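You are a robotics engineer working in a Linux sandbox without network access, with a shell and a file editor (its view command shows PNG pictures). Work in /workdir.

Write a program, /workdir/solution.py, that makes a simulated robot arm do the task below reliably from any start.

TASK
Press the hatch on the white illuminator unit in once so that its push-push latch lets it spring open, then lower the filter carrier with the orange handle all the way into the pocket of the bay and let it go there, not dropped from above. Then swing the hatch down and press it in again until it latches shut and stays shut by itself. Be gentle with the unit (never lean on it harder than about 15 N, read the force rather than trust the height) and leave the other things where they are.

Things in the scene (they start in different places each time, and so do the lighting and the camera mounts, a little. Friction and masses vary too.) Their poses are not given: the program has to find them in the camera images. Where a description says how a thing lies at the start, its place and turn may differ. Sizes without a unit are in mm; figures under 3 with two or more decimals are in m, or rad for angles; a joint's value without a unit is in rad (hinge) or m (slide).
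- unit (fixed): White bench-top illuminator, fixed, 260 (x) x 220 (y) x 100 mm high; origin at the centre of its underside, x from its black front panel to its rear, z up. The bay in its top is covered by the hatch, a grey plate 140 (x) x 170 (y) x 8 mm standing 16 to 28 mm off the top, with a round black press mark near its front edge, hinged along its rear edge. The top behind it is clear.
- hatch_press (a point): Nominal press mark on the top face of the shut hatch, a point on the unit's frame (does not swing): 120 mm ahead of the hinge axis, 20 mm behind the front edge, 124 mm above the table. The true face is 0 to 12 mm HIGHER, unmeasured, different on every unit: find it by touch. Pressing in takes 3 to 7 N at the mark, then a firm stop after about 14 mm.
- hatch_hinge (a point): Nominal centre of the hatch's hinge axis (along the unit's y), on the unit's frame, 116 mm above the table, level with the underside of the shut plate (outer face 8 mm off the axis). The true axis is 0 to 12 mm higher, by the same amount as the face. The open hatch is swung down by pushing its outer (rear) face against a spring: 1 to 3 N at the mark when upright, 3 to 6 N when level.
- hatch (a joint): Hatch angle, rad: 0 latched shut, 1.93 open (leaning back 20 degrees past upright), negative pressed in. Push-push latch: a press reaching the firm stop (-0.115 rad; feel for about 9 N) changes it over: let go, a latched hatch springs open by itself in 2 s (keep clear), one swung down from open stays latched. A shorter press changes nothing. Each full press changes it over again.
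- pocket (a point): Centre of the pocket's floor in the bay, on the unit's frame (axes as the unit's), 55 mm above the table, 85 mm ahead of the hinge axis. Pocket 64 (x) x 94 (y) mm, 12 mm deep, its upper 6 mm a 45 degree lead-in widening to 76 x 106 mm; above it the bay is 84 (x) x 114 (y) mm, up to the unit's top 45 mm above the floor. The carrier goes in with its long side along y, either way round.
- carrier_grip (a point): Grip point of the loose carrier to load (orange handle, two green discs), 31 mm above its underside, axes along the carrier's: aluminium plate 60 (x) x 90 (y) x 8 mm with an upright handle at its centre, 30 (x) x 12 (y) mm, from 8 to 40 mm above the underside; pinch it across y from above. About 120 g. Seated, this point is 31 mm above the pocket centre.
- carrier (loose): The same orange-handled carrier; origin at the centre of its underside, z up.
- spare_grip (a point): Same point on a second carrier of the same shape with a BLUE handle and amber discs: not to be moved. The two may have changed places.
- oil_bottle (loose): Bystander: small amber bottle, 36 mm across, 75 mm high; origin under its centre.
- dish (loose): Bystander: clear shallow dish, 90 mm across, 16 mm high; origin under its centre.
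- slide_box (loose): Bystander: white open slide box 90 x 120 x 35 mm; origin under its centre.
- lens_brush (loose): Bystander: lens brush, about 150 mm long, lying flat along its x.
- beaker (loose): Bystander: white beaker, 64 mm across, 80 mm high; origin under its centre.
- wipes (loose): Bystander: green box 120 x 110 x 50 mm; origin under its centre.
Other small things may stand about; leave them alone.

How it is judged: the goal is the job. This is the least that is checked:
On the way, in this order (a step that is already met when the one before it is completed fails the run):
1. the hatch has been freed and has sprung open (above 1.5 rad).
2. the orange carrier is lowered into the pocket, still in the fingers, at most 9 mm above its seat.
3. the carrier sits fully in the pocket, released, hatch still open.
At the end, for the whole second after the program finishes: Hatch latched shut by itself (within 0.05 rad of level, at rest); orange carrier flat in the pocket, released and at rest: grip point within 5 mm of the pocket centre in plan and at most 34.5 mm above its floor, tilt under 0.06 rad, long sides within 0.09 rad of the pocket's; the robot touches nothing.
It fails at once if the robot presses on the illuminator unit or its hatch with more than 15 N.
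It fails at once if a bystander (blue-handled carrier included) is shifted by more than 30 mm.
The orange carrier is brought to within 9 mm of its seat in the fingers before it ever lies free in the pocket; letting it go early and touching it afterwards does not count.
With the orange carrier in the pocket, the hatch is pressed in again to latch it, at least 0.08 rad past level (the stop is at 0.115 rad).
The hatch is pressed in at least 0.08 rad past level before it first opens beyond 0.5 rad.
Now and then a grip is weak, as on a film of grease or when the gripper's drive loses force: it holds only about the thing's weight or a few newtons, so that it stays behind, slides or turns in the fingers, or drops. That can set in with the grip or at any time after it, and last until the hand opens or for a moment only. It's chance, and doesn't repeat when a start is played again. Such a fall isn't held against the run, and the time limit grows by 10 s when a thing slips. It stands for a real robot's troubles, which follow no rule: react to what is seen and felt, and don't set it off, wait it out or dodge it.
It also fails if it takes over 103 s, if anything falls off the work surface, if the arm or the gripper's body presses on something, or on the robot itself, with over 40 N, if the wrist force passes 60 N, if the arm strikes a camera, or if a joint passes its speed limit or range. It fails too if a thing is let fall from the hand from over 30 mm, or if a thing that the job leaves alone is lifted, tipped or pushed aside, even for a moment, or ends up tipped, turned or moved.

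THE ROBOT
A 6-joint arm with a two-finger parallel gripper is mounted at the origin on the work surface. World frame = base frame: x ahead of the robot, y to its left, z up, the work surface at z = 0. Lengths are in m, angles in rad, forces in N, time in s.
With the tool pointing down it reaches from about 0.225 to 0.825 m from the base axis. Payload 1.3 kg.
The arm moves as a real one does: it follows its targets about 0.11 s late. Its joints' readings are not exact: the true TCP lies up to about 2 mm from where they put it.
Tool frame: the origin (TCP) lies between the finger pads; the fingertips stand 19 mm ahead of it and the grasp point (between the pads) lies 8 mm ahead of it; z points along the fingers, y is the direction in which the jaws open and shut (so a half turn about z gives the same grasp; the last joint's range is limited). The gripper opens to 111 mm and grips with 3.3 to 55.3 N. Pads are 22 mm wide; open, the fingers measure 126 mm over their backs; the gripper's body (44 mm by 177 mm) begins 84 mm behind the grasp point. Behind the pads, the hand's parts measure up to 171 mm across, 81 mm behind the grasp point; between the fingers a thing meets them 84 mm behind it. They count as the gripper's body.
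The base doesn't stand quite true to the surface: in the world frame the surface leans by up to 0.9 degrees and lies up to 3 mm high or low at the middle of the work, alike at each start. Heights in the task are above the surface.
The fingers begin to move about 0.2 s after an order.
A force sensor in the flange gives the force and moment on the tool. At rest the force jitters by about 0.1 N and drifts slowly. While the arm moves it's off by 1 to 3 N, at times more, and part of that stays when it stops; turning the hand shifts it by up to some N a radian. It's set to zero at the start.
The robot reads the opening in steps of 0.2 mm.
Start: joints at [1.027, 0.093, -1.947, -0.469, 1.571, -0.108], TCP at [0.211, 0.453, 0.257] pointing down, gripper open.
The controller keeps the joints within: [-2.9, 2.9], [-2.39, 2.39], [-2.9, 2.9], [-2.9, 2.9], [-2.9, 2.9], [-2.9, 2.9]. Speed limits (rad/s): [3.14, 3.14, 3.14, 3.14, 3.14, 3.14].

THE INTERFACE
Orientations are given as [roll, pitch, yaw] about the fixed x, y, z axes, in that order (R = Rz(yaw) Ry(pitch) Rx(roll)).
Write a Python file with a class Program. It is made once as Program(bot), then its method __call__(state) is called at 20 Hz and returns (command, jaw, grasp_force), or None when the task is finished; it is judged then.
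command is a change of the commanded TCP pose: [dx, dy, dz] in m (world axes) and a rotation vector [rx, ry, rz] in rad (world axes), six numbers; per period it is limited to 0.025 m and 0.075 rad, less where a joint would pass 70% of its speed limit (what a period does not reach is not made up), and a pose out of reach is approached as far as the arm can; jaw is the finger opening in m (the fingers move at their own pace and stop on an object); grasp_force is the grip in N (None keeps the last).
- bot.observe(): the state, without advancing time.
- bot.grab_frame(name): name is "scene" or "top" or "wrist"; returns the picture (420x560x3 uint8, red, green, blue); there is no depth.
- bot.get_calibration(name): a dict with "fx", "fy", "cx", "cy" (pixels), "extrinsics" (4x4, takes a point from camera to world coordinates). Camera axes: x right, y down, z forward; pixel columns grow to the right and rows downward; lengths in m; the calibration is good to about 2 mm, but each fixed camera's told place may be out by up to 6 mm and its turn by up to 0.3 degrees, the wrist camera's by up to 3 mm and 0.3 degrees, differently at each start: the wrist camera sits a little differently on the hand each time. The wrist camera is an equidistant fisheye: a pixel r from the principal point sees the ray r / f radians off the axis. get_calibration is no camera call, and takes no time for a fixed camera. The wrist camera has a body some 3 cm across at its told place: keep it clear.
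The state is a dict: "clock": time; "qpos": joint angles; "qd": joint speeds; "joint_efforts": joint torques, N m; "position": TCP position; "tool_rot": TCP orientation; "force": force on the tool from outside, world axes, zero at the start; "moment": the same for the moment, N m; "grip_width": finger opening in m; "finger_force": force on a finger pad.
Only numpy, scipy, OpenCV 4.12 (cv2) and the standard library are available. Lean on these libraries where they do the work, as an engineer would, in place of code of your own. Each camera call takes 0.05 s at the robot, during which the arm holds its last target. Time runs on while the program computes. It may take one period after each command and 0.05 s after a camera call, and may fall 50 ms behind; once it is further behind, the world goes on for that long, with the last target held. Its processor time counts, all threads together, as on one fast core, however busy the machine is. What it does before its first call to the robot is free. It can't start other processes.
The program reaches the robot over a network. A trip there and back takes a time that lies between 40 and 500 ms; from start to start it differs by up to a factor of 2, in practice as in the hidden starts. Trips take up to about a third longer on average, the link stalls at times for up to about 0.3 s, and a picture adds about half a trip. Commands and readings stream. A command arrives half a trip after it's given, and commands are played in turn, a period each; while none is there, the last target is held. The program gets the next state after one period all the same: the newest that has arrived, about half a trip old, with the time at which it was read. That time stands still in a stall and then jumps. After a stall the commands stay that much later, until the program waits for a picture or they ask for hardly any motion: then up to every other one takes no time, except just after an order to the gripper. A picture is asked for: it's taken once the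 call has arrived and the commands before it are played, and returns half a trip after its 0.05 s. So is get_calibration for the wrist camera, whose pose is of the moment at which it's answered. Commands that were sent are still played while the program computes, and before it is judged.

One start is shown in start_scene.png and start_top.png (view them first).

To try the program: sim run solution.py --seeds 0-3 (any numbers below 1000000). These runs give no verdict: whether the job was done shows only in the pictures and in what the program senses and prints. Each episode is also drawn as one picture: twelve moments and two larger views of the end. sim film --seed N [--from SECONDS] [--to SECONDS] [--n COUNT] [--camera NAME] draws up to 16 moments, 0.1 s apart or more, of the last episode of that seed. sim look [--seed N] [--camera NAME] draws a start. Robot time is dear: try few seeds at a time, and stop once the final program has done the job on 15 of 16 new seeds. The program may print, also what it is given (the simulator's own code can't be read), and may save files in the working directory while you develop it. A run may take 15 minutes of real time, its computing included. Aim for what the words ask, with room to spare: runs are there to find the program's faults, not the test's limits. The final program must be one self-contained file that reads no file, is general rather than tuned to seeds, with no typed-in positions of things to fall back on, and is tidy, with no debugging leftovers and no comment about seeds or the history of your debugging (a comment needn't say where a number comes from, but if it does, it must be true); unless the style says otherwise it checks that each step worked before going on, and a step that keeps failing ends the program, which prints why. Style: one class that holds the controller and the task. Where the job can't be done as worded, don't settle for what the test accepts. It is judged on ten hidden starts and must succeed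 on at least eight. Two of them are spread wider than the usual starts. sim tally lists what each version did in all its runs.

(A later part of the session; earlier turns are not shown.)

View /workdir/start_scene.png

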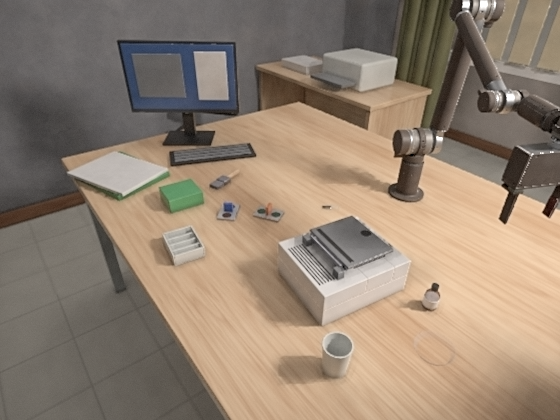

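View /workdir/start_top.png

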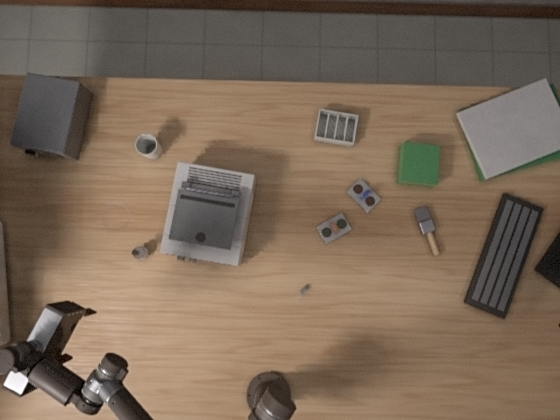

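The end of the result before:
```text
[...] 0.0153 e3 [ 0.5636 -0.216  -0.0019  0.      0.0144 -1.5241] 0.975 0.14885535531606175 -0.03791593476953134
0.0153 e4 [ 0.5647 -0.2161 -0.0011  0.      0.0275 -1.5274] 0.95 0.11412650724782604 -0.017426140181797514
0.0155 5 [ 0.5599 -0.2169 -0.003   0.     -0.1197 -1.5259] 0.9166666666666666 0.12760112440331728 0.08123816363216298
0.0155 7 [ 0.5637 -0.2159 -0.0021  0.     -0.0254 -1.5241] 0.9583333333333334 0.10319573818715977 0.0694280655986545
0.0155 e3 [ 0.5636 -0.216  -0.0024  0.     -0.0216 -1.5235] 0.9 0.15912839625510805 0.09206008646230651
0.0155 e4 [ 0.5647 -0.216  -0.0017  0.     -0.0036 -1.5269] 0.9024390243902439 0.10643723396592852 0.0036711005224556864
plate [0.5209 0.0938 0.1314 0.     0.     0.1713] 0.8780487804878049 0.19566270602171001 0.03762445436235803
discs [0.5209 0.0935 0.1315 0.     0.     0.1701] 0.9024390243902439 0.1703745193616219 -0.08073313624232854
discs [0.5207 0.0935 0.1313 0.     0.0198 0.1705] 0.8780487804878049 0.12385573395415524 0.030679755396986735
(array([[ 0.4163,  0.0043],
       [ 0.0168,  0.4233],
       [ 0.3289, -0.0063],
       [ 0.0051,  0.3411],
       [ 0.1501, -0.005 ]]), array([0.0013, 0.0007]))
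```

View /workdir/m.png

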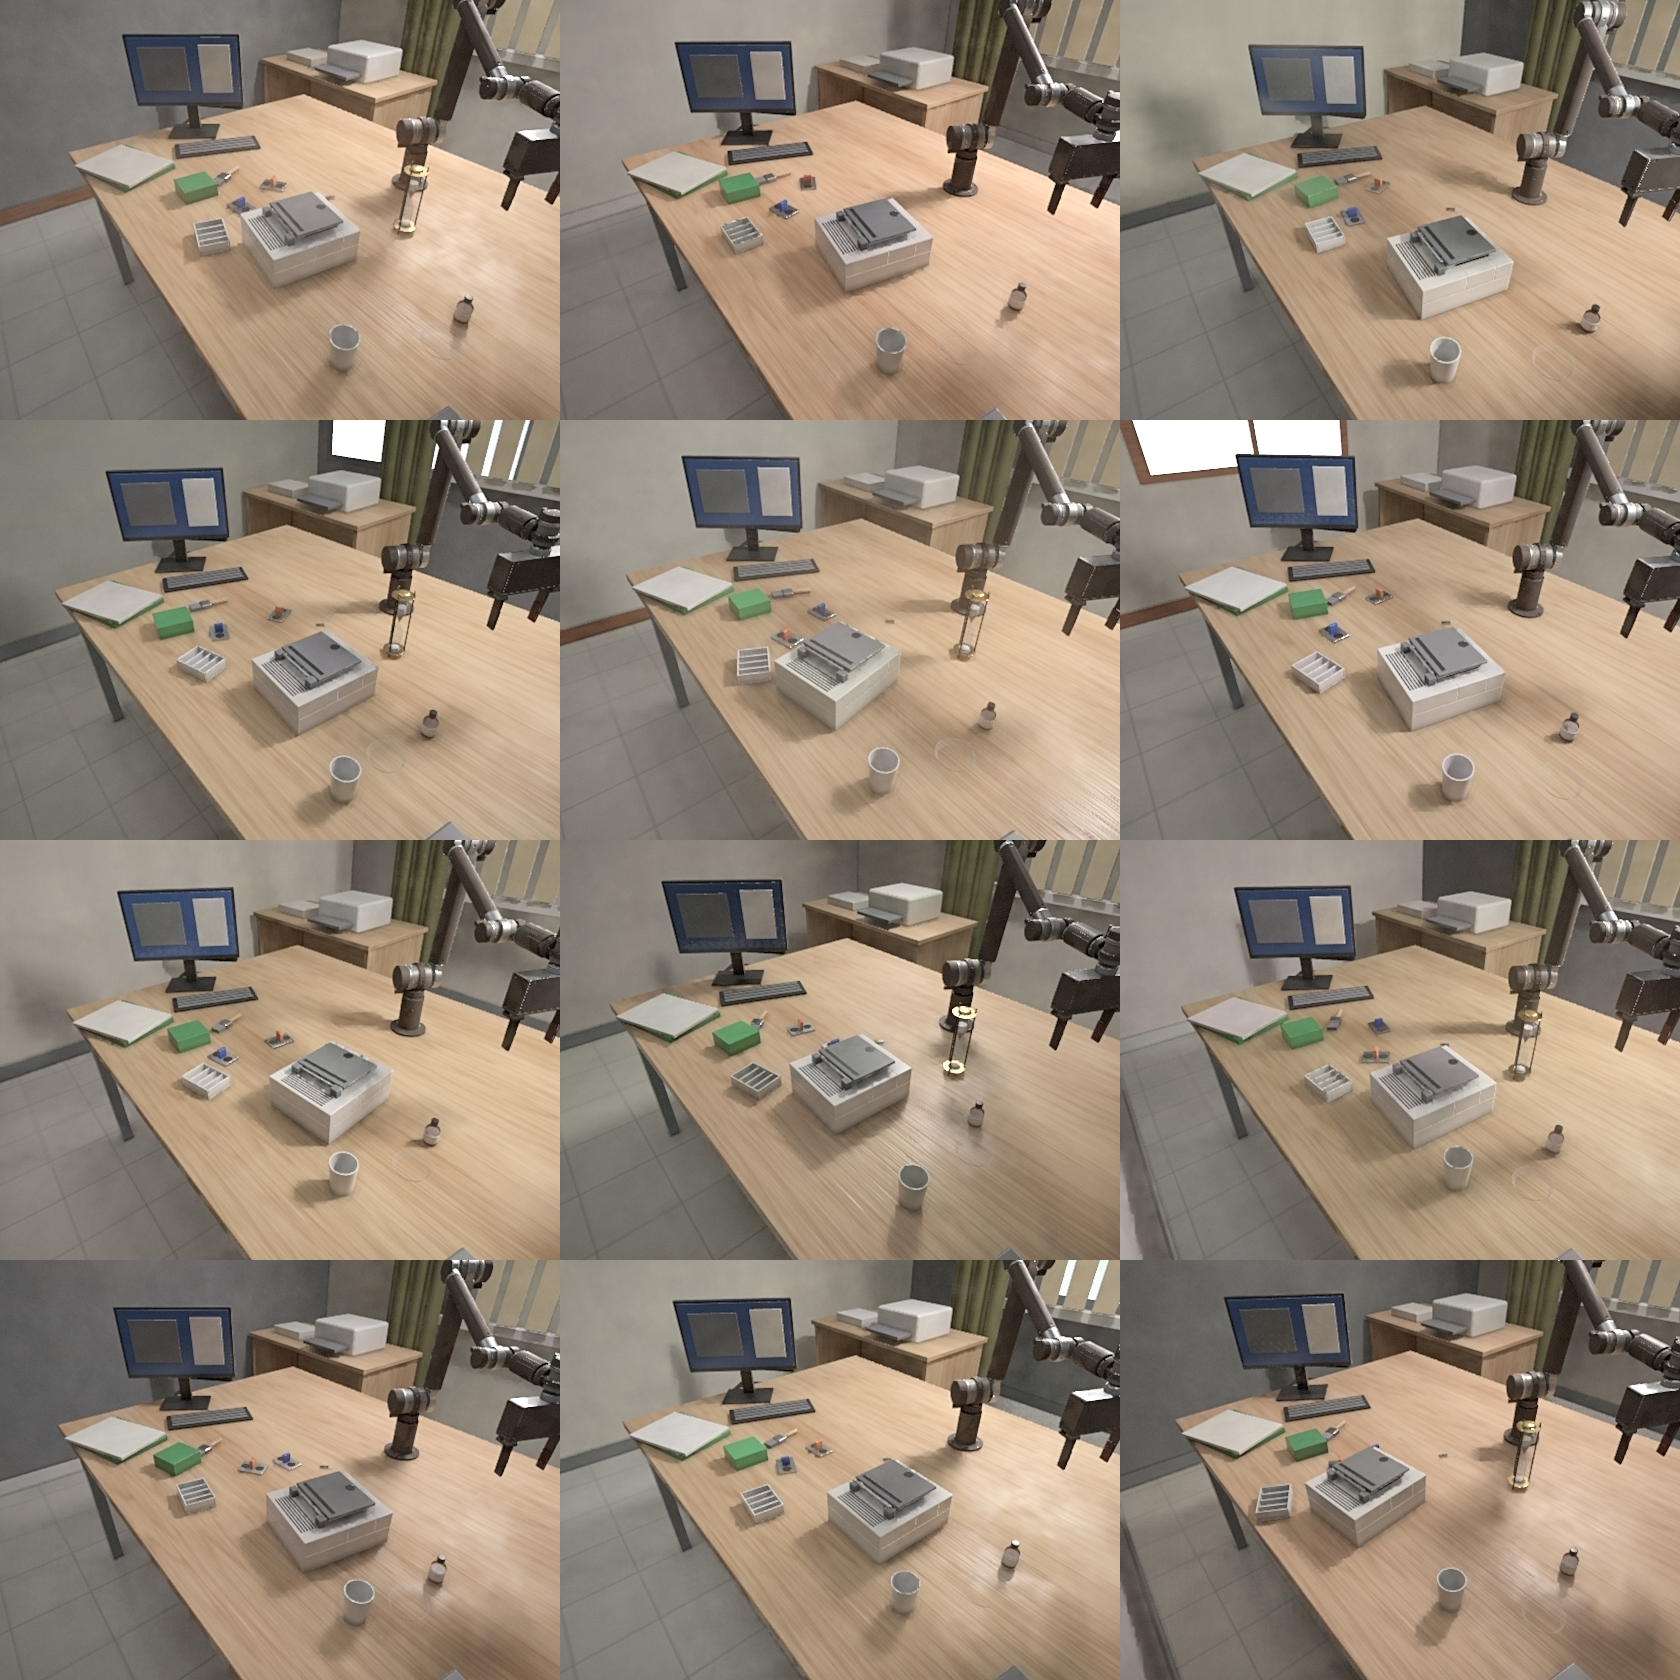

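```bash
cd /workdir; for s in 10 14 17 21 $(seq 22 57); do sim look --seed $s --camera top >/dev/null; done; python3 -c "
import cv2,numpy as np
im=[cv2.imread(f'pics/look_{i}.png')[90:330,150:470] for i in range(23,63)]
cv2.imwrite('m.png',np.vstack([np.hstack(im[i*5:i*5+5]) for i in range(8)]))"
```

View /workdir/m.png

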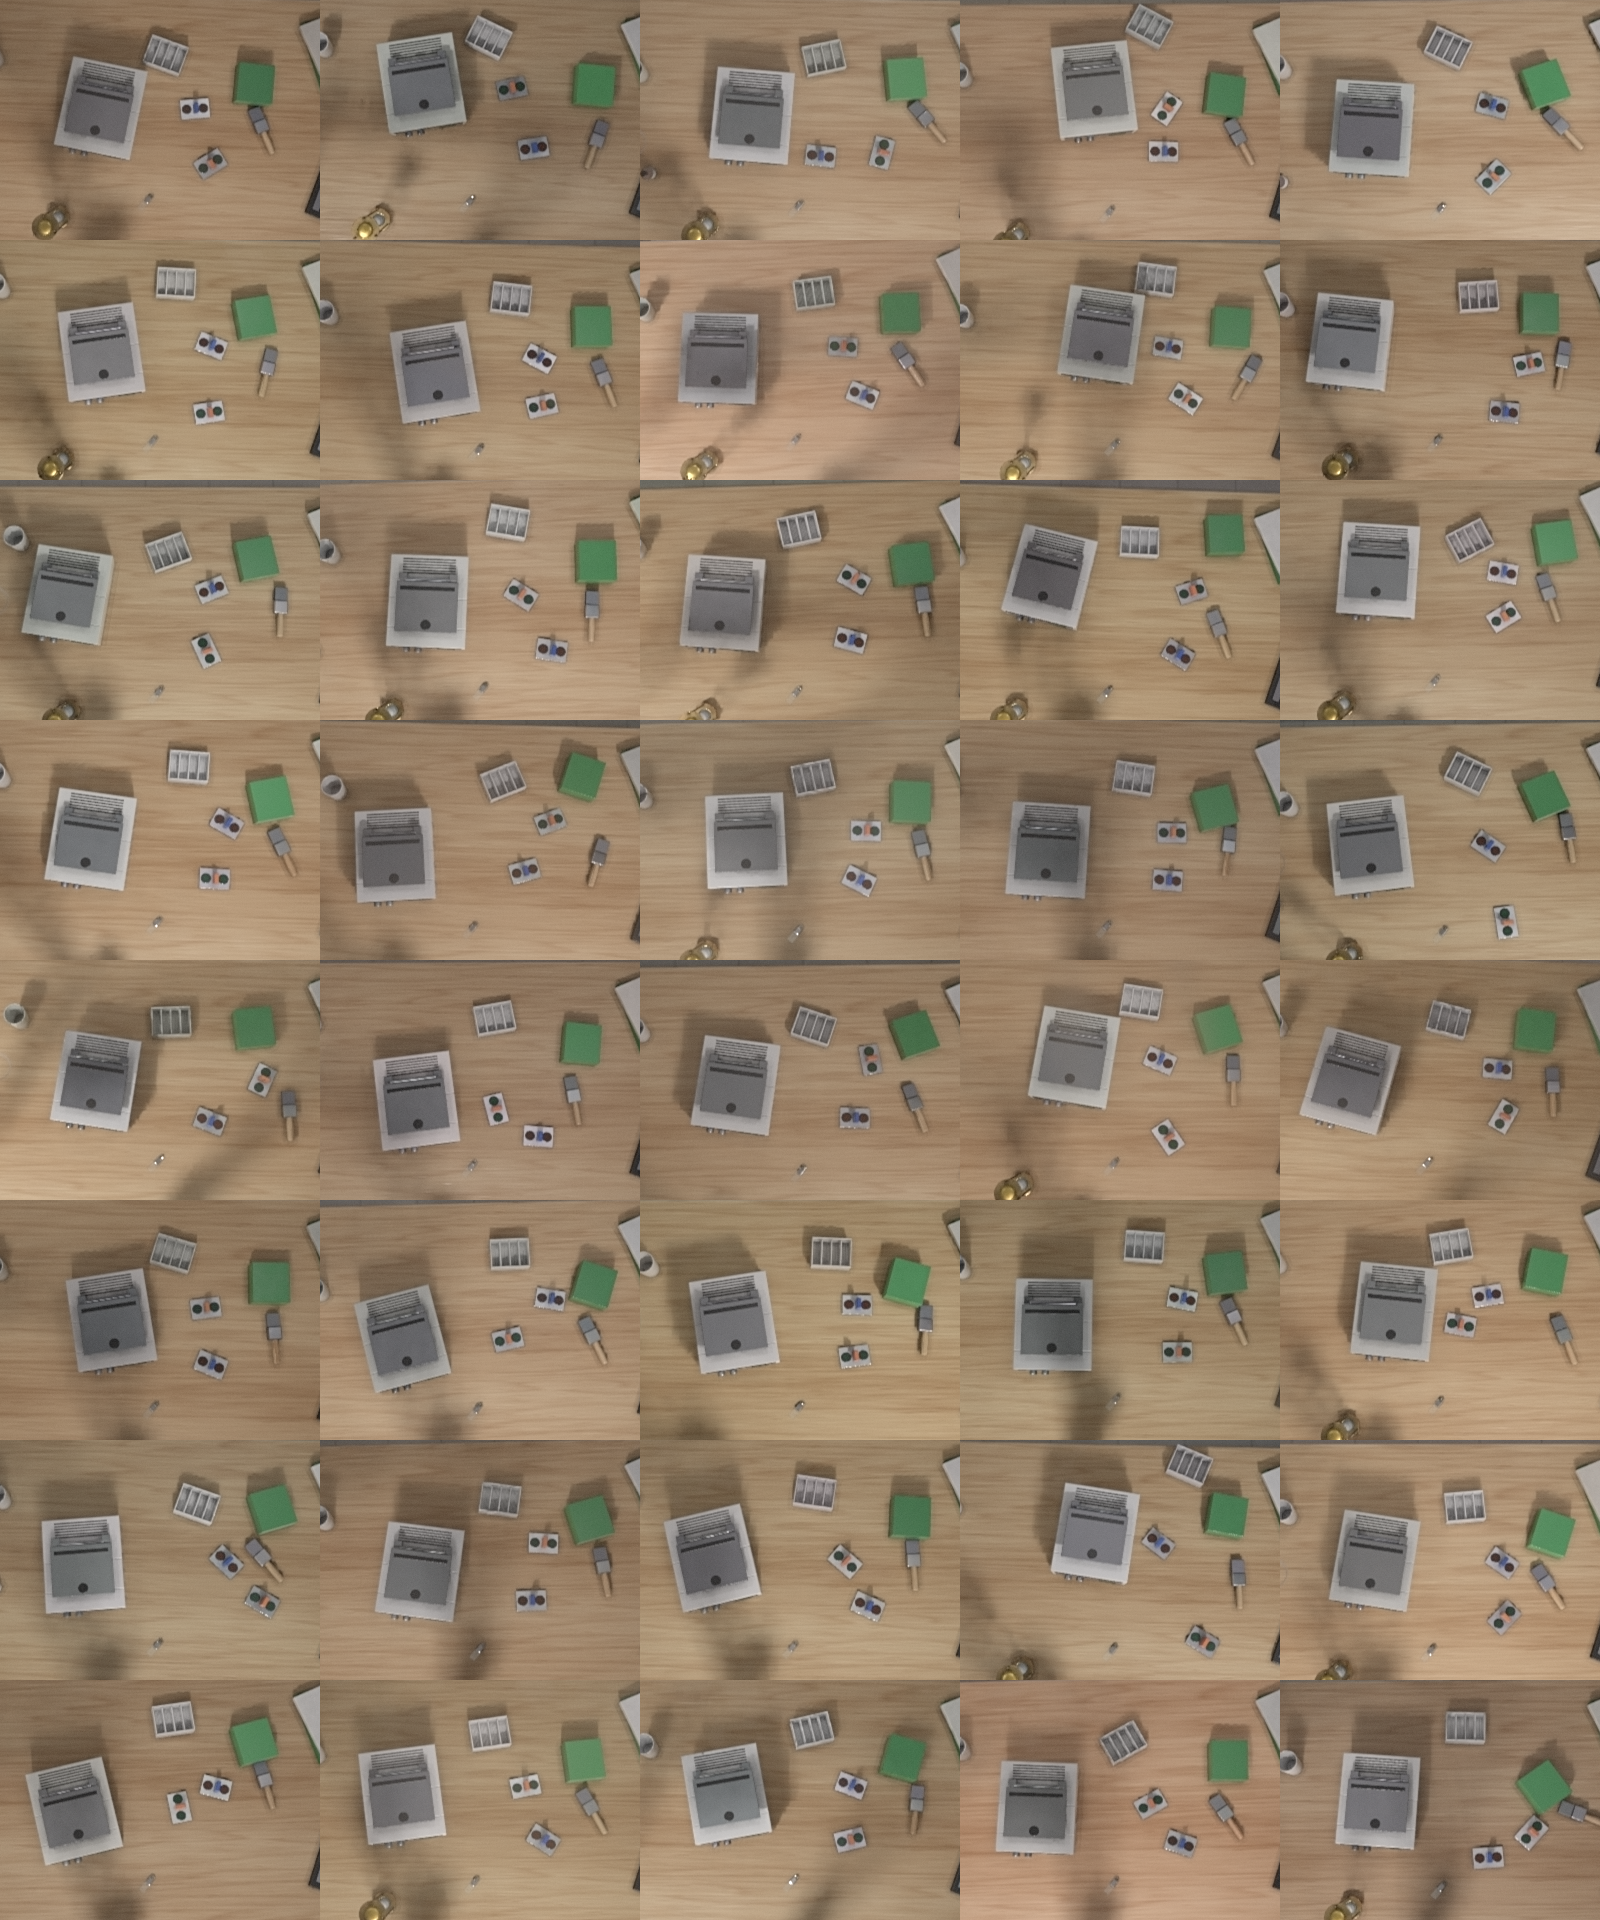

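```bash
cd /workdir; cat > solution.py <<'E'
"""Open the illuminator's push-push hatch, seat the orange carrier, latch the hatch again.

Poses are 4x4 matrices; lengths are in m, angles in rad, forces in N. The unit's frame used
here has the unit's axes and its origin on the table plane straight under the press mark.
"""
import cv2
import numpy as np
from scipy.optimize import least_squares
from scipy.spatial.transform import Rotation

PERIOD = 0.05

# Hand
TIP = 0.019                 # fingertips ahead of the TCP
TIP_HALF_WIDTH = 0.011
GRASP = 0.008               # grasp point ahead of the TCP
JAW_OPEN = 0.040
JAW_EMPTY = 0.008           # narrower than this, the 12 mm handle is not between the pads
GRIP_FORCE = 30.0

# Unit: x from the press mark, z from the table
UNIT_X, UNIT_TOP = 0.070, 0.100
HINGE_X, PLATE = 0.120, 0.008
POCKET_X, POCKET_Z = 0.035, 0.055
FACE_Z = 0.130              # middle of the range of the shut hatch's face
RIM_Z = 0.112
PRESS_TRAVEL = 0.014
PRESS_FORCE = 9.0
FORCE_LIMIT = 12.0
CLEAR_Z = 0.305             # TCP height at which the fingers clear the hatch at any angle

# Carrier
DISC_Y, DISC_R, DISC_Z = 0.026, 0.0154, 0.008
GRIP_Z = 0.029
CARRY_GAP = 0.090           # underside above the pocket floor while it is carried

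XY_YAW = [0, 1, 5]
XYZ_YAW = [0, 1, 2, 5]
ALL_BUT_ROLL = [0, 1, 2, 4, 5]
ALL_AXES = [0, 1, 2, 3, 4, 5]


# ---------------------------------------------------------------- geometry

def pose(x=0.0, y=0.0, z=0.0, roll=0.0, pitch=0.0, yaw=0.0):
    matrix = np.eye(4)
    matrix[:3, :3] = Rotation.from_euler("xyz", [roll, pitch, yaw]).as_matrix()
    matrix[:3, 3] = x, y, z
    return matrix


def coords(matrix):
    """x, y, z, roll, pitch, yaw of a pose."""
    return np.r_[matrix[:3, 3], Rotation.from_matrix(matrix[:3, :3]).as_euler("xyz")]


def difference(start, end):
    """Translation and rotation vector, in world axes, that lead from one pose to another."""
    turn = Rotation.from_matrix(end[:3, :3] @ start[:3, :3].T)
    return np.r_[end[:3, 3] - start[:3, 3], turn.as_rotvec()]


def displaced(start, change):
    end = start.copy()
    end[:3, 3] += change[:3]
    end[:3, :3] = Rotation.from_rotvec(change[3:]).as_matrix() @ start[:3, :3]
    return end


def at_height(matrix, z):
    return pose(z=z - matrix[2, 3]) @ matrix


def tilt(matrix):
    return np.arccos(min(1.0, abs(matrix[2, 2])))


DOWN = pose(roll=np.pi)


# ---------------------------------------------------------------- vision

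def rectangle_edges(centre_x, length, width, count=12):
    """Rows of point and outward normal: rear side first, then front, left and right."""
    along = np.linspace(-0.43, 0.43, count)
    rows = [(centre_x + s * length / 2, a * width, 0, s, 0, 0) for s in (1, -1) for a in along]
    rows += [(centre_x + a * length, s * width / 2, 0, 0, s, 0) for s in (1, -1) for a in along]
    return np.array(rows)


def circle_edges(centre_y, z, radius, count=24):
    angles = np.linspace(0, 2 * np.pi, count, endpoint=False)
    return np.array([(radius * c, centre_y + radius * s, z, c, s, 0)
                     for c, s in zip(np.cos(angles), np.sin(angles))])


TOP_EDGES = rectangle_edges(UNIT_X, 0.260, 0.220)
HATCH_EDGES = np.r_[rectangle_edges(0.050, 0.140, 0.170)[12:], circle_edges(0, 0, 0.014)]
RIM_EDGES = rectangle_edges(POCKET_X, 0.100, 0.134)
DISC_EDGES = np.r_[circle_edges(DISC_Y, DISC_Z, DISC_R), circle_edges(-DISC_Y, DISC_Z, DISC_R)]


def project(view, points):
    """Pixels of world points."""
    camera = view["extrinsics"]
    ray = (points - camera[:3, 3]) @ camera[:3, :3]
    if view["fisheye"]:
        off_axis = np.maximum(np.hypot(ray[..., 0], ray[..., 1]), 1e-9)
        scale = np.arctan2(off_axis, ray[..., 2]) / off_axis
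    else:
        scale = 1 / ray[..., 2]
    return ray[..., :2] * scale[..., None] * (view["fx"], view["fy"]) + (view["cx"], view["cy"])


def plan_view(view, centre, half, step):
    """The picture on a level square about centre; columns run along x, rows along y."""
    offsets = np.arange(-round(half / step), round(half / step) + 1) * step
    x, y = np.meshgrid(offsets, offsets)
    points = np.dstack([x, y, np.zeros_like(x)]) + centre
    pixels = project(view, points).astype(np.float32)
    image = cv2.remap(view["image"], pixels, None, cv2.INTER_LINEAR, borderMode=cv2.BORDER_REPLICATE)
    return image.astype(np.float32), points


def spot_unit(view, centre, half, yaws, step):
    """Rough pose of the shut hatch's press mark and its match score, by template matching."""
    x, y = np.meshgrid(np.arange(-round(0.13 / step), round(0.13 / step) + 1) * step + UNIT_X,
                       np.arange(-round(0.11 / step), round(0.11 / step) + 1) * step)
    template = np.ones(x.shape, np.float32)
    template[(abs(x - 0.050) < 0.070) & (abs(y) < 0.085)] = 0.55     # hatch
    template[(abs(x - 0.102) < 0.006) & (abs(y) < 0.076)] = 0.25     # its dark bar
    template[(x > 0.120) & (x < 0.185) & (abs(y) < 0.075)] = 0.7     # hinge and vents
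    template[np.hypot(x, y) < 0.014] = 0.25                          # press mark
    image, points = plan_view(view, np.r_[centre, FACE_Z], half, step)
    blue, middle = image[..., 2].copy(), (len(image) - 1) / 2
    best = (None, -1.0)
    for yaw in yaws:
        warp = cv2.getRotationMatrix2D((middle, middle), np.degrees(yaw), 1.0)
        turned = cv2.warpAffine(blue, warp, blue.shape, borderMode=cv2.BORDER_REPLICATE)
        _, score, _, corner = cv2.minMaxLoc(cv2.matchTemplate(turned, template, cv2.TM_CCOEFF_NORMED))
        if score > best[1]:
            mark = (np.array(corner) - middle) * step - (x[0, 0], y[0, 0])
            best = (pose(*centre, FACE_Z, yaw=yaw) @ pose(*mark), score)
    return best


def spot_carrier(view, centre, half):
    """Rough pose and score of two dark discs with something much redder between them."""
    step = 0.002
    image, points = plan_view(view, centre + (0, 0, DISC_Z), half, step)
    shade = np.log(image.sum(axis=2) + 30)
    redness = (image[..., 0] - image[..., 1]) / (image.sum(axis=2) + 30)
    radius = np.hypot(*np.mgrid[-11:12, -11:12]) * step
    core, surround = radius < 0.011, (radius > 0.017) & (radius < 0.022)
    disc = cv2.filter2D(shade, -1, surround / surround.sum() - core / core.sum()).clip(0)
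    disc_red = cv2.filter2D(redness, -1, core / core.sum())
    handle_red = cv2.dilate(cv2.blur(redness, (3, 3)), np.ones((7, 7)))
    best = (None, -1.0)
    for yaw in np.arange(0, np.pi, np.pi / 24):
        shift = np.round(np.array([np.cos(yaw), -np.sin(yaw)]) * DISC_Y / step).astype(int)
        dark = np.minimum(np.roll(disc, shift, (0, 1)), np.roll(disc, -shift, (0, 1)))
        red = np.maximum(np.roll(disc_red, shift, (0, 1)), np.roll(disc_red, -shift, (0, 1)))
        _, score, _, (column, row) = cv2.minMaxLoc(dark * (handle_red - red - 0.05))
        if score > best[1]:
            best = (pose(*points[row, column, :2], centre[2], yaw=yaw), score)
    return best


def fit_edges(view, edges, guess, free, dark_inside=True, reaches=(10, 5, 3)):
    """Fit the free coordinates of a pose so that a model's edges lie on the picture's.

    Returns the pose and the share of the model's points that found their edge.
    """
    def pixels(values, points):
        matrix = pose(*values)
        return project(view, points @ matrix[:3, :3].T + matrix[:3, 3])

    values, points, outward = coords(guess), edges[:, :3], edges[:, 3:]
    for reach in reaches:
        start = pixels(values, points)
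        tangent = pixels(values, points + 1e-4 * np.cross(outward, (0, 0, 1))) - start
        normal = tangent[:, ::-1] * (1, -1) / np.linalg.norm(tangent, axis=1, keepdims=True)
        normal *= np.sign(((pixels(values, points + 1e-4 * outward) - start) * normal).sum(1))[:, None]
        offsets = np.arange(-reach, reach + 0.01, 0.125)
        probes = (start[:, None] + offsets[:, None] * normal[:, None]).astype(np.float32)
        slope = (cv2.remap(view["gradient"], probes, None, cv2.INTER_CUBIC) * normal[:, None]).sum(2)
        slope *= 1 if dark_inside else -1
        peak = slope.argmax(1)
        seen = (slope.max(1) > 3) & (peak > 0) & (peak < len(offsets) - 1)
        if seen.mean() < 0.4:
            return guess, 0.0
        found = (start + offsets[peak, None] * normal)[seen]

        def misses(free_values):
            values[free] = free_values
            return ((pixels(values, points[seen]) - found) * normal[seen]).sum(1)

        result = least_squares(misses, values[free], loss="cauchy", f_scale=reach / 8,
                               x_scale="jac", ftol=1e-3, max_nfev=20)
        values[free] = result.x
    return pose(*values), np.sum(abs(result.fun) < 0.8) / len(edges)


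# ---------------------------------------------------------------- controller and task

class Program:
    """Every step is a generator that yields one command per period."""

    def __init__(self, bot):
        self.bot = bot
        self.state = None
        self.fresh = True       # the state is newer than the one before
        self.target = None      # commanded TCP pose
        self.jaw = 0.0
        self.unit = None        # the unit's frame
        self.face_z = None      # height of the shut hatch's face as seen
        self.touch_z = None     # TCP height at which the fingertips touch it
        self.pocket = None
        self.steps = self.task()

    def __call__(self, state):
        self.fresh = self.state is None or state["clock"] > self.state["clock"]
        self.state = state
        try:
            return next(self.steps, None)
        except RuntimeError as reason:
            print(f"Stopped at {state['clock']:.1f} s: {reason}")
            return None

    # ------------------------------------------------------------ sensing

    def tool(self):
        return pose(*self.state["position"], *self.state["tool_rot"])

    def hand_empty(self):
        return self.state["grip_width"] < JAW_EMPTY

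    def look(self, camera="wrist"):
        image = self.bot.grab_frame(camera)
        view = dict(self.bot.get_calibration(camera), image=image, fisheye=camera == "wrist")
        self.state = self.bot.observe()
        grey = cv2.GaussianBlur(image[..., 1:].mean(axis=2, dtype=np.float32), (0, 0), 0.7)
        view["gradient"] = np.dstack(np.gradient(grey)[::-1])
        return view

    def resting_force(self):
        readings = []
        for _ in range(4):
            yield from self.wait(PERIOD)
            readings.append(self.state["force"])
        return np.mean(readings, axis=0)

    # ------------------------------------------------------------ motion

    def command(self, target):
        change = difference(self.target, target)
        self.target = target
        return change, self.jaw, GRIP_FORCE

    def wait(self, seconds):
        for _ in range(round(seconds / PERIOD)):
            yield self.command(self.target)

    def follow(self, waypoints, speed, stop=None):
        """Pass through the waypoints with rounded corners; False if stop() cut it short."""
        start = self.target
        knots = np.array([np.zeros(6)] + [difference(start, point) for point in waypoints])
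        legs = np.diff(knots, axis=0)
        times = np.r_[0, np.cumsum(np.maximum(np.linalg.norm(legs[:, :3], axis=1) / speed,
                                              np.linalg.norm(legs[:, 3:], axis=1) / 1.1))]
        window = np.hanning(11)[1:-1]
        clock = np.arange(1 - len(window), times[-1] / PERIOD + len(window)) * PERIOD
        path = [np.convolve(np.interp(clock, times, axis), window / window.sum(), "valid")
                for axis in knots.T]
        for change in np.transpose(path)[1:]:
            if stop and stop():
                return False
            yield self.command(displaced(start, change))
        return True

    def settle(self):
        """Wait for the arm to rest in free air; where it falls short, command on from there."""
        still = 0
        for waited in range(60):
            yield from self.wait(PERIOD)
            if not self.fresh:
                continue
            still = still + 1 if np.abs(self.state["qd"]).max() < 0.012 else 0
            miss = np.linalg.norm(difference(self.tool(), self.target) * (1, 1, 1, 0.2, 0.2, 0.2))
            if still >= 2 and miss < 0.0015:
                return
            if still >= 6 and waited >= 20:
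                self.target = self.tool()
                return
        raise RuntimeError("the arm does not come to rest")

    def move(self, *waypoints, speed=0.30, stop=None):
        arrived = yield from self.follow(waypoints, speed, stop)
        yield from self.settle()
        return arrived

    def set_jaw(self, width):
        """Order an opening and wait until the fingers reach it or stop on something."""
        self.jaw = width
        for _ in range(30):
            yield from self.wait(PERIOD)
            gripping = width == 0 and self.state["finger_force"] > 0.7 * GRIP_FORCE
            if gripping or abs(self.state["grip_width"] - width) < 0.002:
                return

    def feel_down(self, zero, force, lowest, speed, give=0.0):
        """Sink until pushed back with the force (True) or down to the lowest height (False).

        speed maps the force felt to m/s; give (m/s per N) lets the tool yield sideways.
        The target only advances on a new reading, so a stalled link adds no depth.
        """
        felt = 0
        while self.target[2, 3] > lowest:
            change = np.zeros(6)
            if self.fresh:
                push = self.state["force"] - zero
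                felt = felt + 1 if push[2] > force else 0
                if felt >= 2 or np.linalg.norm(push) > FORCE_LIMIT:
                    return True
                change[:2] = give * push[:2] * PERIOD
                change[2] = 0 if felt else -speed(push[2]) * PERIOD
            yield self.command(displaced(self.target, change))
        return False

    def over_unit(self, x, z):
        """Tool pointing down on the unit's centre line, jaws across it, z in the world."""
        return at_height(self.unit @ pose(x), z) @ DOWN

    def height_over_unit(self, z):
        return self.unit[2, 3] + z

    # ------------------------------------------------------------ hatch

    def find_unit(self, top_view):
        rough, score = spot_unit(top_view, (0.55, 0.0), 0.45, np.arange(-0.9, 0.91, 0.06), 0.004)
        if score < 0.45:
            raise RuntimeError("the unit is not in the top view")
        x, y, _, _, _, yaw = coords(rough)
        yield from self.move(at_height(self.target, CLEAR_Z), pose(x, y, CLEAR_Z, yaw=yaw) @ DOWN)
        for _ in range(3):
            view = self.look()
            near, _ = spot_unit(view, (rough @ pose(UNIT_X))[:2, 3], 0.17,
                                yaw + np.arange(-0.12, 0.121, 0.03), 0.0025)
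            hatch, hatch_share = fit_edges(view, HATCH_EDGES, near, XYZ_YAW)
            top, top_share = fit_edges(view, TOP_EDGES, at_height(hatch, UNIT_TOP), XYZ_YAW, False)
            if hatch_share > 0.6 and top_share > 0.5:
                self.unit = at_height(hatch, top[2, 3] - UNIT_TOP)
                self.face_z = hatch[2, 3]
                return
            yield from self.move(self.target @ pose(-0.015, 0.01, -0.01))
        raise RuntimeError("the wrist camera does not recognise the shut hatch")

    def press_to_stop(self, zero, force):
        """Press from the hatch's face to the firm stop, then get out of the hatch's way."""
        stop_z = self.touch_z - PRESS_TRAVEL
        yield from self.feel_down(zero, force, stop_z + 0.003, lambda push: 0.012, give=0.001)
        yield from self.feel_down(zero, force, stop_z - 0.012,
                                  lambda push: 0.004 if push < 6.5 else 0.002, give=0.001)
        yield from self.wait(0.2)
        yield from self.follow([self.over_unit(0, self.touch_z + 0.002)], 0.06)
        yield from self.move(self.over_unit(-0.05, self.touch_z + 0.04),
                             self.over_unit(-0.05, CLEAR_Z - 0.03),
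                             self.over_unit(0, CLEAR_Z), speed=0.2)

    def press_shut_hatch(self, force):
        yield from self.move(self.over_unit(0, self.face_z + TIP + 0.011), speed=0.2)
        zero = yield from self.resting_force()
        if not (yield from self.feel_down(zero, 1.0, self.face_z + TIP - 0.015, lambda push: 0.010)):
            raise RuntimeError("no touch where the hatch's face should be")
        self.touch_z = self.state["position"][2] + 0.001
        yield from self.press_to_stop(zero, force)

    def hatch_is_shut(self, view):
        hatch, share = fit_edges(view, HATCH_EDGES, at_height(self.unit, self.face_z), XYZ_YAW)
        return share > 0.6 and abs(hatch[2, 3] - self.face_z) < 0.003

    def open_hatch(self):
        """Open the hatch and place the pocket from the rim of the uncovered bay."""
        for attempt in range(3):
            yield from self.press_shut_hatch(PRESS_FORCE + 0.7 * attempt)
            for _ in range(3):
                view = self.look()
                guess = at_height(self.unit, self.height_over_unit(RIM_Z))
                rim, share = fit_edges(view, RIM_EDGES, guess, XYZ_YAW, reaches=(6, 4, 3))
                if share > 0.6 and np.linalg.norm(difference(guess, rim)[:2]) < 0.006:
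                    self.pocket = at_height(rim @ pose(POCKET_X), self.height_over_unit(POCKET_Z))
                    return
                yield from self.wait(0.5)
            if not self.hatch_is_shut(view):
                raise RuntimeError("the hatch is neither shut nor open")
        raise RuntimeError("the hatch does not spring open")

    def swing_hatch_down(self):
        """Reach behind the open hatch and lead it round its hinge to nearly level.

        Returns the force reading of the free hand, for the press that follows.
        """
        def fingers_at(x, z):
            """Tool pose with the fingertips' front edge at x, z from the hinge axis."""
            return self.over_unit(HINGE_X + x + TIP_HALF_WIDTH, self.touch_z - PLATE + z)

        behind = fingers_at(0.078, 0.108)
        self.jaw = 0.0
        yield from self.move(at_height(self.target, CLEAR_Z), at_height(behind, CLEAR_Z + 0.005), speed=0.2)
        if np.linalg.norm(difference(self.tool(), behind)[:2]) > 0.008:
            raise RuntimeError("the back of the open hatch is out of reach")
        yield from self.move(behind, speed=0.15)
        zero = yield from self.resting_force()
        arc = [fingers_at(PLATE * np.sin(angle) - radius * np.cos(angle),
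                          PLATE * np.cos(angle) + radius * np.sin(angle))
               for angle, radius in np.linspace((np.pi / 2, 0.124), (0.02, 0.131), 20)]

        def blocked():
            return np.linalg.norm(self.state["force"] - zero) > FORCE_LIMIT

        if not (yield from self.follow(arc, 0.05, blocked)):
            yield from self.move(at_height(self.target @ pose(-0.03), CLEAR_Z), speed=0.08)
            raise RuntimeError("something blocks the hatch on its way down")
        return zero

    def close_hatch(self):
        for attempt in range(3):
            zero = yield from self.swing_hatch_down()
            yield from self.press_to_stop(zero, PRESS_FORCE + 0.7 * attempt)
            if self.hatch_is_shut(self.look()) or self.hatch_is_shut(self.look()):
                return
        raise RuntimeError("the hatch does not stay latched")

    # ------------------------------------------------------------ carrier

    def facing_like_unit(self, carrier):
        """Of the carrier's two equal ways round, the one nearer the unit's."""
        return carrier if carrier[:3, 0] @ self.unit[:3, 0] >= 0 else carrier @ pose(yaw=np.pi)

    def see_lying_carrier(self, view, centre, half, heights):
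        """Pose of the orange carrier lying near centre at about one of the heights, or None."""
        best, best_share = None, 0.6
        for z in heights:
            rough, score = spot_carrier(view, np.r_[centre, z], half)
            if score < 0.02:
                continue
            level, share = fit_edges(view, DISC_EDGES, rough, XYZ_YAW)
            leaning, leaning_share = fit_edges(view, DISC_EDGES, level, ALL_AXES, reaches=(5, 3))
            if 0.15 < tilt(leaning) < 0.7 and leaning_share > share + 0.08:
                level, share = leaning, leaning_share
            if share > best_share:
                best, best_share = self.facing_like_unit(level), share
        return best

    def search_carrier(self, place):
        """Look from high up for the carrier near a place: on the table, on the unit, in the bay."""
        self.jaw = JAW_OPEN
        heights = [self.height_over_unit(z) for z in (0.0, POCKET_Z, RIM_Z)]
        for back, aside in ((0.04, 0.0), (0.11, 0.05), (-0.03, -0.05)):
            viewpoint = pose(*place, CLEAR_Z, yaw=coords(self.unit)[5]) @ pose(-back, aside) @ DOWN
            yield from self.move(at_height(self.target, CLEAR_Z), viewpoint)
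            carrier = self.see_lying_carrier(self.look(), place, 0.18, heights)
            if carrier is not None:
                return carrier
        raise RuntimeError("the orange carrier is not to be seen lying handle up")

    def see_held_carrier(self, held):
        """The carrier's pose in the tool frame, given the last one known, or None if it is gone."""
        view, tool = self.look(), self.tool()
        if self.hand_empty():
            return None
        best, best_share = None, 0.55
        for slide, turn in ((0, 0), (0.01, 0), (0.02, 0), (0.005, 0.3), (0.005, -0.3)):
            guess = tool @ pose(z=GRASP + slide, pitch=turn) @ pose(z=-GRASP) @ held
            carrier, share = fit_edges(view, DISC_EDGES, guess, ALL_BUT_ROLL)
            if share > best_share:
                best, best_share = np.linalg.inv(tool) @ carrier, share
            if share > 0.72:
                break
        return best

    def pick(self, carrier):
        """Grip the carrier and lift it a little; its pose in the tool frame, or None if it slips."""
        grip = pose(z=GRIP_Z + GRASP) @ DOWN
        self.jaw = JAW_OPEN
        above = at_height(carrier @ grip, carrier[2, 3] + 0.11)
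        yield from self.move(at_height(above, max(above[2, 3], self.target[2, 3])), above)
        carrier = self.see_lying_carrier(self.look(), carrier[:2, 3], 0.07, [carrier[2, 3]])
        if carrier is None:
            return None
        yield from self.move(carrier @ pose(z=0.04) @ grip, speed=0.2)
        zero = yield from self.resting_force()
        if not (yield from self.move(carrier @ grip, speed=0.06,
                                     stop=lambda: self.state["force"][2] - zero[2] > 5)):
            return None
        yield from self.set_jaw(0.0)
        gripped = np.linalg.inv(self.tool()) @ carrier
        yield from self.move(pose(z=0.02) @ self.target, speed=0.1)
        held = self.see_held_carrier(gripped)
        if held is None:
            return None
        slid = held[2, 3] - gripped[2, 3]
        if slid < 0.004 and tilt(held) < 0.15:
            return held
        yield from self.move(pose(z=-np.clip(0.019 - slid, 0, 0.02)) @ self.target, speed=0.05)
        return None

    def over_pocket(self, held, gap):
        """Tool pose that puts the held carrier squarely over the pocket, gap above its floor."""
        x, y, z, _, pitch, yaw = coords(DOWN @ held)
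        pitch = np.clip(pitch, -0.15, 0.15) if abs(pitch) > 0.07 else 0.0
        return self.pocket @ pose(z=gap) @ np.linalg.inv(pose(x, y, z, 0, pitch, yaw)) @ DOWN

    def is_seated(self, carrier):
        offset = np.linalg.inv(self.pocket) @ carrier
        return np.linalg.norm(offset[:2, 3]) < 0.0045 and abs(offset[2, 3]) < 0.0035 and tilt(offset) < 0.15

    def insert(self, held):
        """Carry the carrier to the bay and lower it onto the pocket's floor; False if it is lost."""
        hover = self.over_pocket(held, CARRY_GAP)
        route = [at_height(self.target, hover[2, 3]), hover]
        x, y, _ = (np.linalg.inv(self.pocket) @ self.target)[:3, 3]
        if x > 0.02 and abs(y) > 0.12:      # go round the front of the open hatch
            route.insert(1, displaced(route[0], np.r_[-x * self.pocket[:3, 0], 0, 0, 0]))
        if not (yield from self.move(*route, speed=0.25, stop=self.hand_empty)):
            return False
        for _ in range(3):
            held = self.see_held_carrier(held)
            if held is None:
                return False
            yield from self.move(at_height(self.over_pocket(held, 0), self.target[2, 3]),
                                 self.over_pocket(held, 0.018), speed=0.12, stop=self.hand_empty)
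            held = self.see_held_carrier(held)
            if held is None:
                return False
            seat = self.over_pocket(held, 0)
            yield from self.follow([at_height(seat, self.target[2, 3])], 0.03)
            zero = yield from self.resting_force()
            if not (yield from self.feel_down(zero, 2.5, seat[2, 3] + 0.004, lambda push: 0.012, give=0.001)):
                yield from self.feel_down(zero, 2.2, seat[2, 3] - 0.008, lambda push: 0.005, give=0.001)
            held = self.see_held_carrier(held)
            if held is None:
                return False
            if self.is_seated(self.tool() @ held):
                return True
            yield from self.move(pose(z=0.02) @ self.target, speed=0.06)
        raise RuntimeError("the carrier jams above its seat")

    def load_carrier(self, place):
        for _ in range(5):
            carrier = yield from self.search_carrier(place)
            held = yield from self.pick(carrier)
            lowered = held is not None and (yield from self.insert(held))
            place = self.state["position"][:2]
            yield from self.set_jaw(JAW_OPEN)
            yield from self.move(pose(z=0.06) @ self.target, speed=0.15)
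            if lowered:
                carrier = self.see_lying_carrier(self.look(), place, 0.07, [self.pocket[2, 3]])
                if carrier is not None and self.is_seated(carrier):
                    return
            print("The carrier is not in place; fetching it again.")
        raise RuntimeError("the carrier could not be seated")

    # ------------------------------------------------------------ task

    def task(self):
        self.target = self.tool()
        top_view = self.look("top")
        carrier, score = spot_carrier(top_view, np.array([0.5, -0.1, 0.0]), 0.45)
        if score < 0.005:
            raise RuntimeError("the orange carrier is not in the top view")
        yield from self.find_unit(top_view)
        yield from self.open_hatch()
        yield from self.load_carrier(carrier[:2, 3])
        yield from self.close_hatch()
        print(f"Carrier seated and hatch latched at {self.state['clock']:.1f} s.")
E
cat > dbg.py <<'E'

# ---- development harness
import pickle, os, time, inspect, sys
np.set_printoptions(precision=4,suppress=True,linewidth=160)
_P=Program; _fe=fit_edges; _sc=spot_carrier; _su=spot_unit; _me=[None]; _L=[]
def _pr(*a): _L.append(' '.join([f"{_me[0].state['clock']:6.2f}"]+[str(x) for x in a]))
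def fit_edges(view,edges,*a,**k):
    t=time.process_time();r=_fe(view,edges,*a,**k)
    n=[k for k in('TOP_EDGES','HATCH_EDGES','RIM_EDGES','DISC_EDGES') if globals()[k] is edges][0][:4]
    _pr('   fit',n,coords(r[0]),round(r[1],2),f'{time.process_time()-t:.3f}s');return r
def spot_carrier(*a):
    r=_sc(*a);_pr('   spotC',coords(r[0])[[0,1,2,5]],round(r[1],4));return r
def spot_unit(*a):
    r=_su(*a);_pr('   spotU',coords(r[0])[[0,1,2,5]],round(r[1],3));return r
class Program(_P):
    def __init__(s,bot):
        super().__init__(bot);_me[0]=s;s.log=[];s.views=[];s.ph=None
    def look(s,c='wrist'):
        v=super().look(c);s.views.append(({k:x for k,x in v.items() if k!='gradient'},s.state,s.ph));_pr('look',len(s.views)-1);return v
    def feel_down(s,zero,*a,**k):
        s.zero=zero
        r=yield from super().feel_down(zero,*a,**k);_pr('  feel',r,'cmd',s.target[:3,3],'pos',s.state['position'],'F',s.state['force']-zero);return r
    def hook(s,r): return r
    def __call__(s,st):
        r=super().__call__(st)
        g=s.steps;n=[]
        while g is not None and g.gi_frame: n.append(g.gi_code.co_name);g=g.gi_yieldfrom
        ph='/'.join(x for x in n[1:] if x not in('wait','follow','settle','move','resting_force'))
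        if ph!=s.ph:_pr(ph);s.ph=ph
        s.log.append((st,s.target.copy(),ph,s.jaw,'/'.join(n)))
        if r is not None: r=s.hook(r)
        if r is None or len(s.log)%200==0:
            if not hasattr(s,'id'):
                q=s.views[0][0];s.id=f"{q['fx']:.3f}"
            pickle.dump((s.log,s.views,_L,dict(unit=s.unit,face=s.face_z,touch=s.touch_z,pocket=s.pocket)),open(f'/workdir/d/r{s.id}.pkl','wb'))
            open(f'/workdir/d/r{s.id}.txt','w').write('\n'.join(_L)+'\n')
            if r is None: print('log',s.id)
        return r
E
cat > t0.py <<'E'
import solution as S,pickle,numpy as np,cv2,time
np.set_printoptions(precision=4,suppress=True)
D,_=pickle.load(open('d/p2.pkl','rb'))
def V(d,f): 
    v=dict(d[1],image=d[0],fisheye=f);g=cv2.GaussianBlur(d[0][...,1:].mean(2,dtype='f4'),(0,0),.7);v['gradient']=np.dstack(np.gradient(g)[::-1]);return v
v=V(D[0],0);t=time.time()
r=S.spot_unit(v,(0.55, 0.0), 0.45, np.arange(-0.9, 0.91, 0.06), 0.004);print(S.coords(r[0]),r[1],time.time()-t);t=time.time()
r=S.spot_carrier(v,np.array([.5,-.1,0]),.45);print(S.coords(r[0]),r[1],time.time()-t)
v=V(D[1],1);t=time.time()
r=S.spot_unit(v,(0.55, 0.1), 0.17, .15+np.arange(-0.12, 0.121, 0.03), 0.0025);print(S.coords(r[0]),r[1],time.time()-t);t=time.time()
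r=S.fit_edges(v,S.HATCH_EDGES,r[0],S.XYZ_YAW);print(S.coords(r[0]),r[1],time.time()-t)
for i in (1,5,6,7):
  v=V(D[i],1);r=S.spot_carrier(v,np.array([.55,-.2,0]),.18);print(S.coords(r[0]),r[1]);r=S.fit_edges(v,S.DISC_EDGES,r[0],S.XYZ_YAW);print('  ',S.coords(r[0]),r[1])
E
python3 t0.py
```

```text
[0.4861 0.0941 0.13   0.     0.     0.18  ] 0.641213595867157 0.023827314376831055
[ 0.56   -0.208   0.      0.      0.      1.5708] 0.08318644762039185 0.03794503211975098
[0.4894 0.0845 0.13   0.     0.     0.21  ] 0.4446048438549042 0.009079456329345703
[0.4877 0.0862 0.1277 0.     0.     0.1653] 0.9333333333333333 0.007674217224121094
[ 0.556  -0.214   0.      0.      0.      1.5708] 0.04043363034725189
   [ 0.5584 -0.2189 -0.0058  0.      0.      1.6165] 0.9583333333333334
[ 0.56   -0.214   0.      0.      0.      1.5708] 0.0631314143538475
   [ 0.5599 -0.216  -0.003   0.      0.      1.6153] 0.9375
[ 0.56   -0.214   0.      0.      0.      1.5708] 0.06770273298025131
   [ 0.5605 -0.2161 -0.002   0.      0.      1.6159] 0.8541666666666666
[ 0.564  -0.216   0.      0.      0.      1.5708] 0.07883328199386597
   [ 0.5637 -0.2158 -0.0017  0.      0.      1.6178] 1.0
```

```bash
cd /workdir; python3 - <<'E'
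s=open('solution.py').read()
s=s.replace('''    x, y = np.meshgrid(np.arange(-round(0.13 / step), round(0.13 / step) + 1) * step + UNIT_X,
                       np.arange(-round(0.11 / step), round(0.11 / step) + 1) * step)
''','''    x, y = np.meshgrid(np.arange(-0.036, 0.150, step), np.arange(-0.100, 0.101, step))
''')
s=s.replace("    template[(x > 0.120) & (x < 0.185) & (abs(y) < 0.075)] = 0.7     # hinge and vents\n","    template[(x > 0.120) & (abs(y) < 0.080)] = 0.6                   # hinge\n")
s=s.replace("ftol=1e-3","ftol=1e-4")
open('solution.py','w').write(s)
E
cat >> t0.py <<'E'
for i in list(range(1,9))+list(range(23,63)):
    v=V((cv2.imread(f'pics/look_{i}.png')[...,::-1].copy(),D[0][1]),0)
    a=S.spot_unit(v,(0.55, 0.0), 0.45, np.arange(-0.9, 0.91, 0.06), 0.004);b=S.spot_carrier(v,np.array([.5,-.1,0]),.45)
    print(i,S.coords(a[0])[[0,1,5]],round(a[1],2),S.project(v,b[0][:3,3]).round()-[150,90],round(b[1],3))
E
python3 t0.py
```

```text
[0.4849 0.0898 0.13   0.     0.     0.18  ] 0.7631569504737854 0.024064302444458008
[ 0.56   -0.208   0.      0.      0.      1.5708] 0.08318644762039185 0.03876066207885742
[0.4875 0.0861 0.13   0.     0.     0.18  ] 0.7525472044944763 0.009001970291137695
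[0.4877 0.0862 0.1276 0.     0.     0.1649] 0.9333333333333333 0.010195732116699219
[ 0.556  -0.214   0.      0.      0.      1.5708] 0.04043363034725189
   [ 0.5584 -0.2189 -0.0058  0.      0.      1.6165] 0.9583333333333334
[ 0.56   -0.214   0.      0.      0.      1.5708] 0.0631314143538475
   [ 0.5599 -0.216  -0.003   0.      0.      1.6153] 0.9375
[ 0.56   -0.214   0.      0.      0.      1.5708] 0.06770273298025131
   [ 0.5605 -0.2161 -0.002   0.      0.      1.616 ] 0.8541666666666666
[ 0.564  -0.216   0.      0.      0.      1.5708] 0.07883328199386597
   [ 0.5637 -0.2158 -0.0017  0.      0.      1.6178] 1.0
1 [0.4849 0.0898 0.18  ] 0.76 [191. 121.] 0.084
2 [ 0.4603  0.0878 -0.24  ] 0.93 [240. 131.] 0.075
3 [ 0.5031  0.1224 -0.18  ] 0.89 [254. 142.] 0.076
4 [ 0.4765  0.0445 -0.06  ] 0.89 [222. 100.] 0.093
5 [ 0.4908  0.1441 -0.12  ] 0.77 [214. 136.] 0.102
6 [ 0.5699  0.131  -0.06  ] 0.69 [201. 103.] 0.027
7 [ 0.4279 -0.0354  0.06  ] 0.88 [231. 164.] 0.084
8 [ 0.5008  0.1152 -0.06  ] 0.74 [182. 162.] 0.098
23 [ 0.5189  0.0748 -0.18  ] 0.84 [210. 163.] 0.052
24 [0.5924 0.0494 0.12  ] 0.76 [191.  89.] 0.094
25 [ 0.4947  0.0429 -0.12  ] 0.88 [241. 152.] 0.049
26 [ 0.5724 -0.0387  0.06  ] 0.9 [206. 108.] 0.07
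27 [ 0.4634  0.0934 -0.06  ] 0.81 [212. 176.] 0.075
28 [0.5076 0.0513 0.12  ] 0.86 [208. 172.] 0.092
29 [0.4513 0.0163 0.12  ] 0.82 [221. 165.] 0.045
30 [ 0.4896  0.1279 -0.06  ] 0.78 [202. 106.] 0.04
31 [ 0.5586 -0.0422 -0.18  ] 0.89 [225. 159.] 0.043
32 [ 0.5409  0.1582 -0.12  ] 0.69 [248. 124.] 0.08
33 [ 0.5039  0.171  -0.18  ] 0.68 [205. 171.] 0.094
34 [ 0.4768  0.0485 -0.06  ] 0.89 [200. 115.] 0.075
35 [ 0.4751  0.1138 -0.12  ] 0.72 [213.  99.] 0.087
36 [ 0.5601  0.1087 -0.24  ] 0.93 [231. 111.] 0.086
37 [ 0.5705  0.0749 -0.06  ] 0.88 [223. 136.] 0.067
38 [ 0.4878  0.1048 -0.18  ] 0.87 [214. 158.] 0.081
39 [0.4418 0.1338 0.06  ] 0.86 [230. 101.] 0.033
40 [ 0.482  0.044 -0.   ] 0.85 [225. 111.] 0.04
41 [ 0.4578  0.1038 -0.12  ] 0.85 [211. 113.] 0.044
42 [0.471  0.0872 0.12  ] 0.84 [225. 202.] 0.094
43 [ 0.4842  0.0852 -0.18  ] 0.84 [262. 119.] 0.046
44 [0.4248 0.0695 0.12  ] 0.89 [176. 149.] 0.098
45 [ 0.4717  0.086  -0.12  ] 0.82 [229. 100.] 0.057
46 [ 0.5525  0.0361 -0.18  ] 0.91 [207. 177.] 0.054
47 [ 0.4882  0.1657 -0.3   ] 0.8 [223. 156.] 0.048
48 [0.4826 0.0241 0.12  ] 0.83 [205. 108.] 0.076
49 [0.436  0.0956 0.24  ] 0.88 [187. 139.] 0.081
50 [0.4804 0.0762 0.12  ] 0.79 [214. 156.] 0.09
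51 [ 0.4709  0.0849 -0.06  ] 0.87 [217. 151.] 0.066
52 [ 0.5062  0.0375 -0.12  ] 0.78 [180. 125.] 0.091
53 [0.4712 0.1115 0.06  ] 0.9 [262. 162.] 0.063
54 [ 0.4538  0.0744 -0.18  ] 0.86 [223. 102.] 0.053
55 [0.4934 0.1303 0.24  ] 0.89 [205. 122.] 0.07
56 [ 0.5614 -0.0265 -0.18  ] 0.77 [243. 202.] 0.078
57 [ 0.4817  0.0937 -0.18  ] 0.84 [224. 177.] 0.073
58 [0.4546 0.1208 0.24  ] 0.89 [179. 128.] 0.098
59 [0.5009 0.1069 0.12  ] 0.89 [204. 106.] 0.037
60 [0.5053 0.0894 0.18  ] 0.79 [209. 160.] 0.069
61 [ 0.4658  0.1333 -0.06  ] 0.9 [190. 123.] 0.095
62 [ 0.4827  0.0766 -0.12  ] 0.84 [251. 152.] 0.098
```

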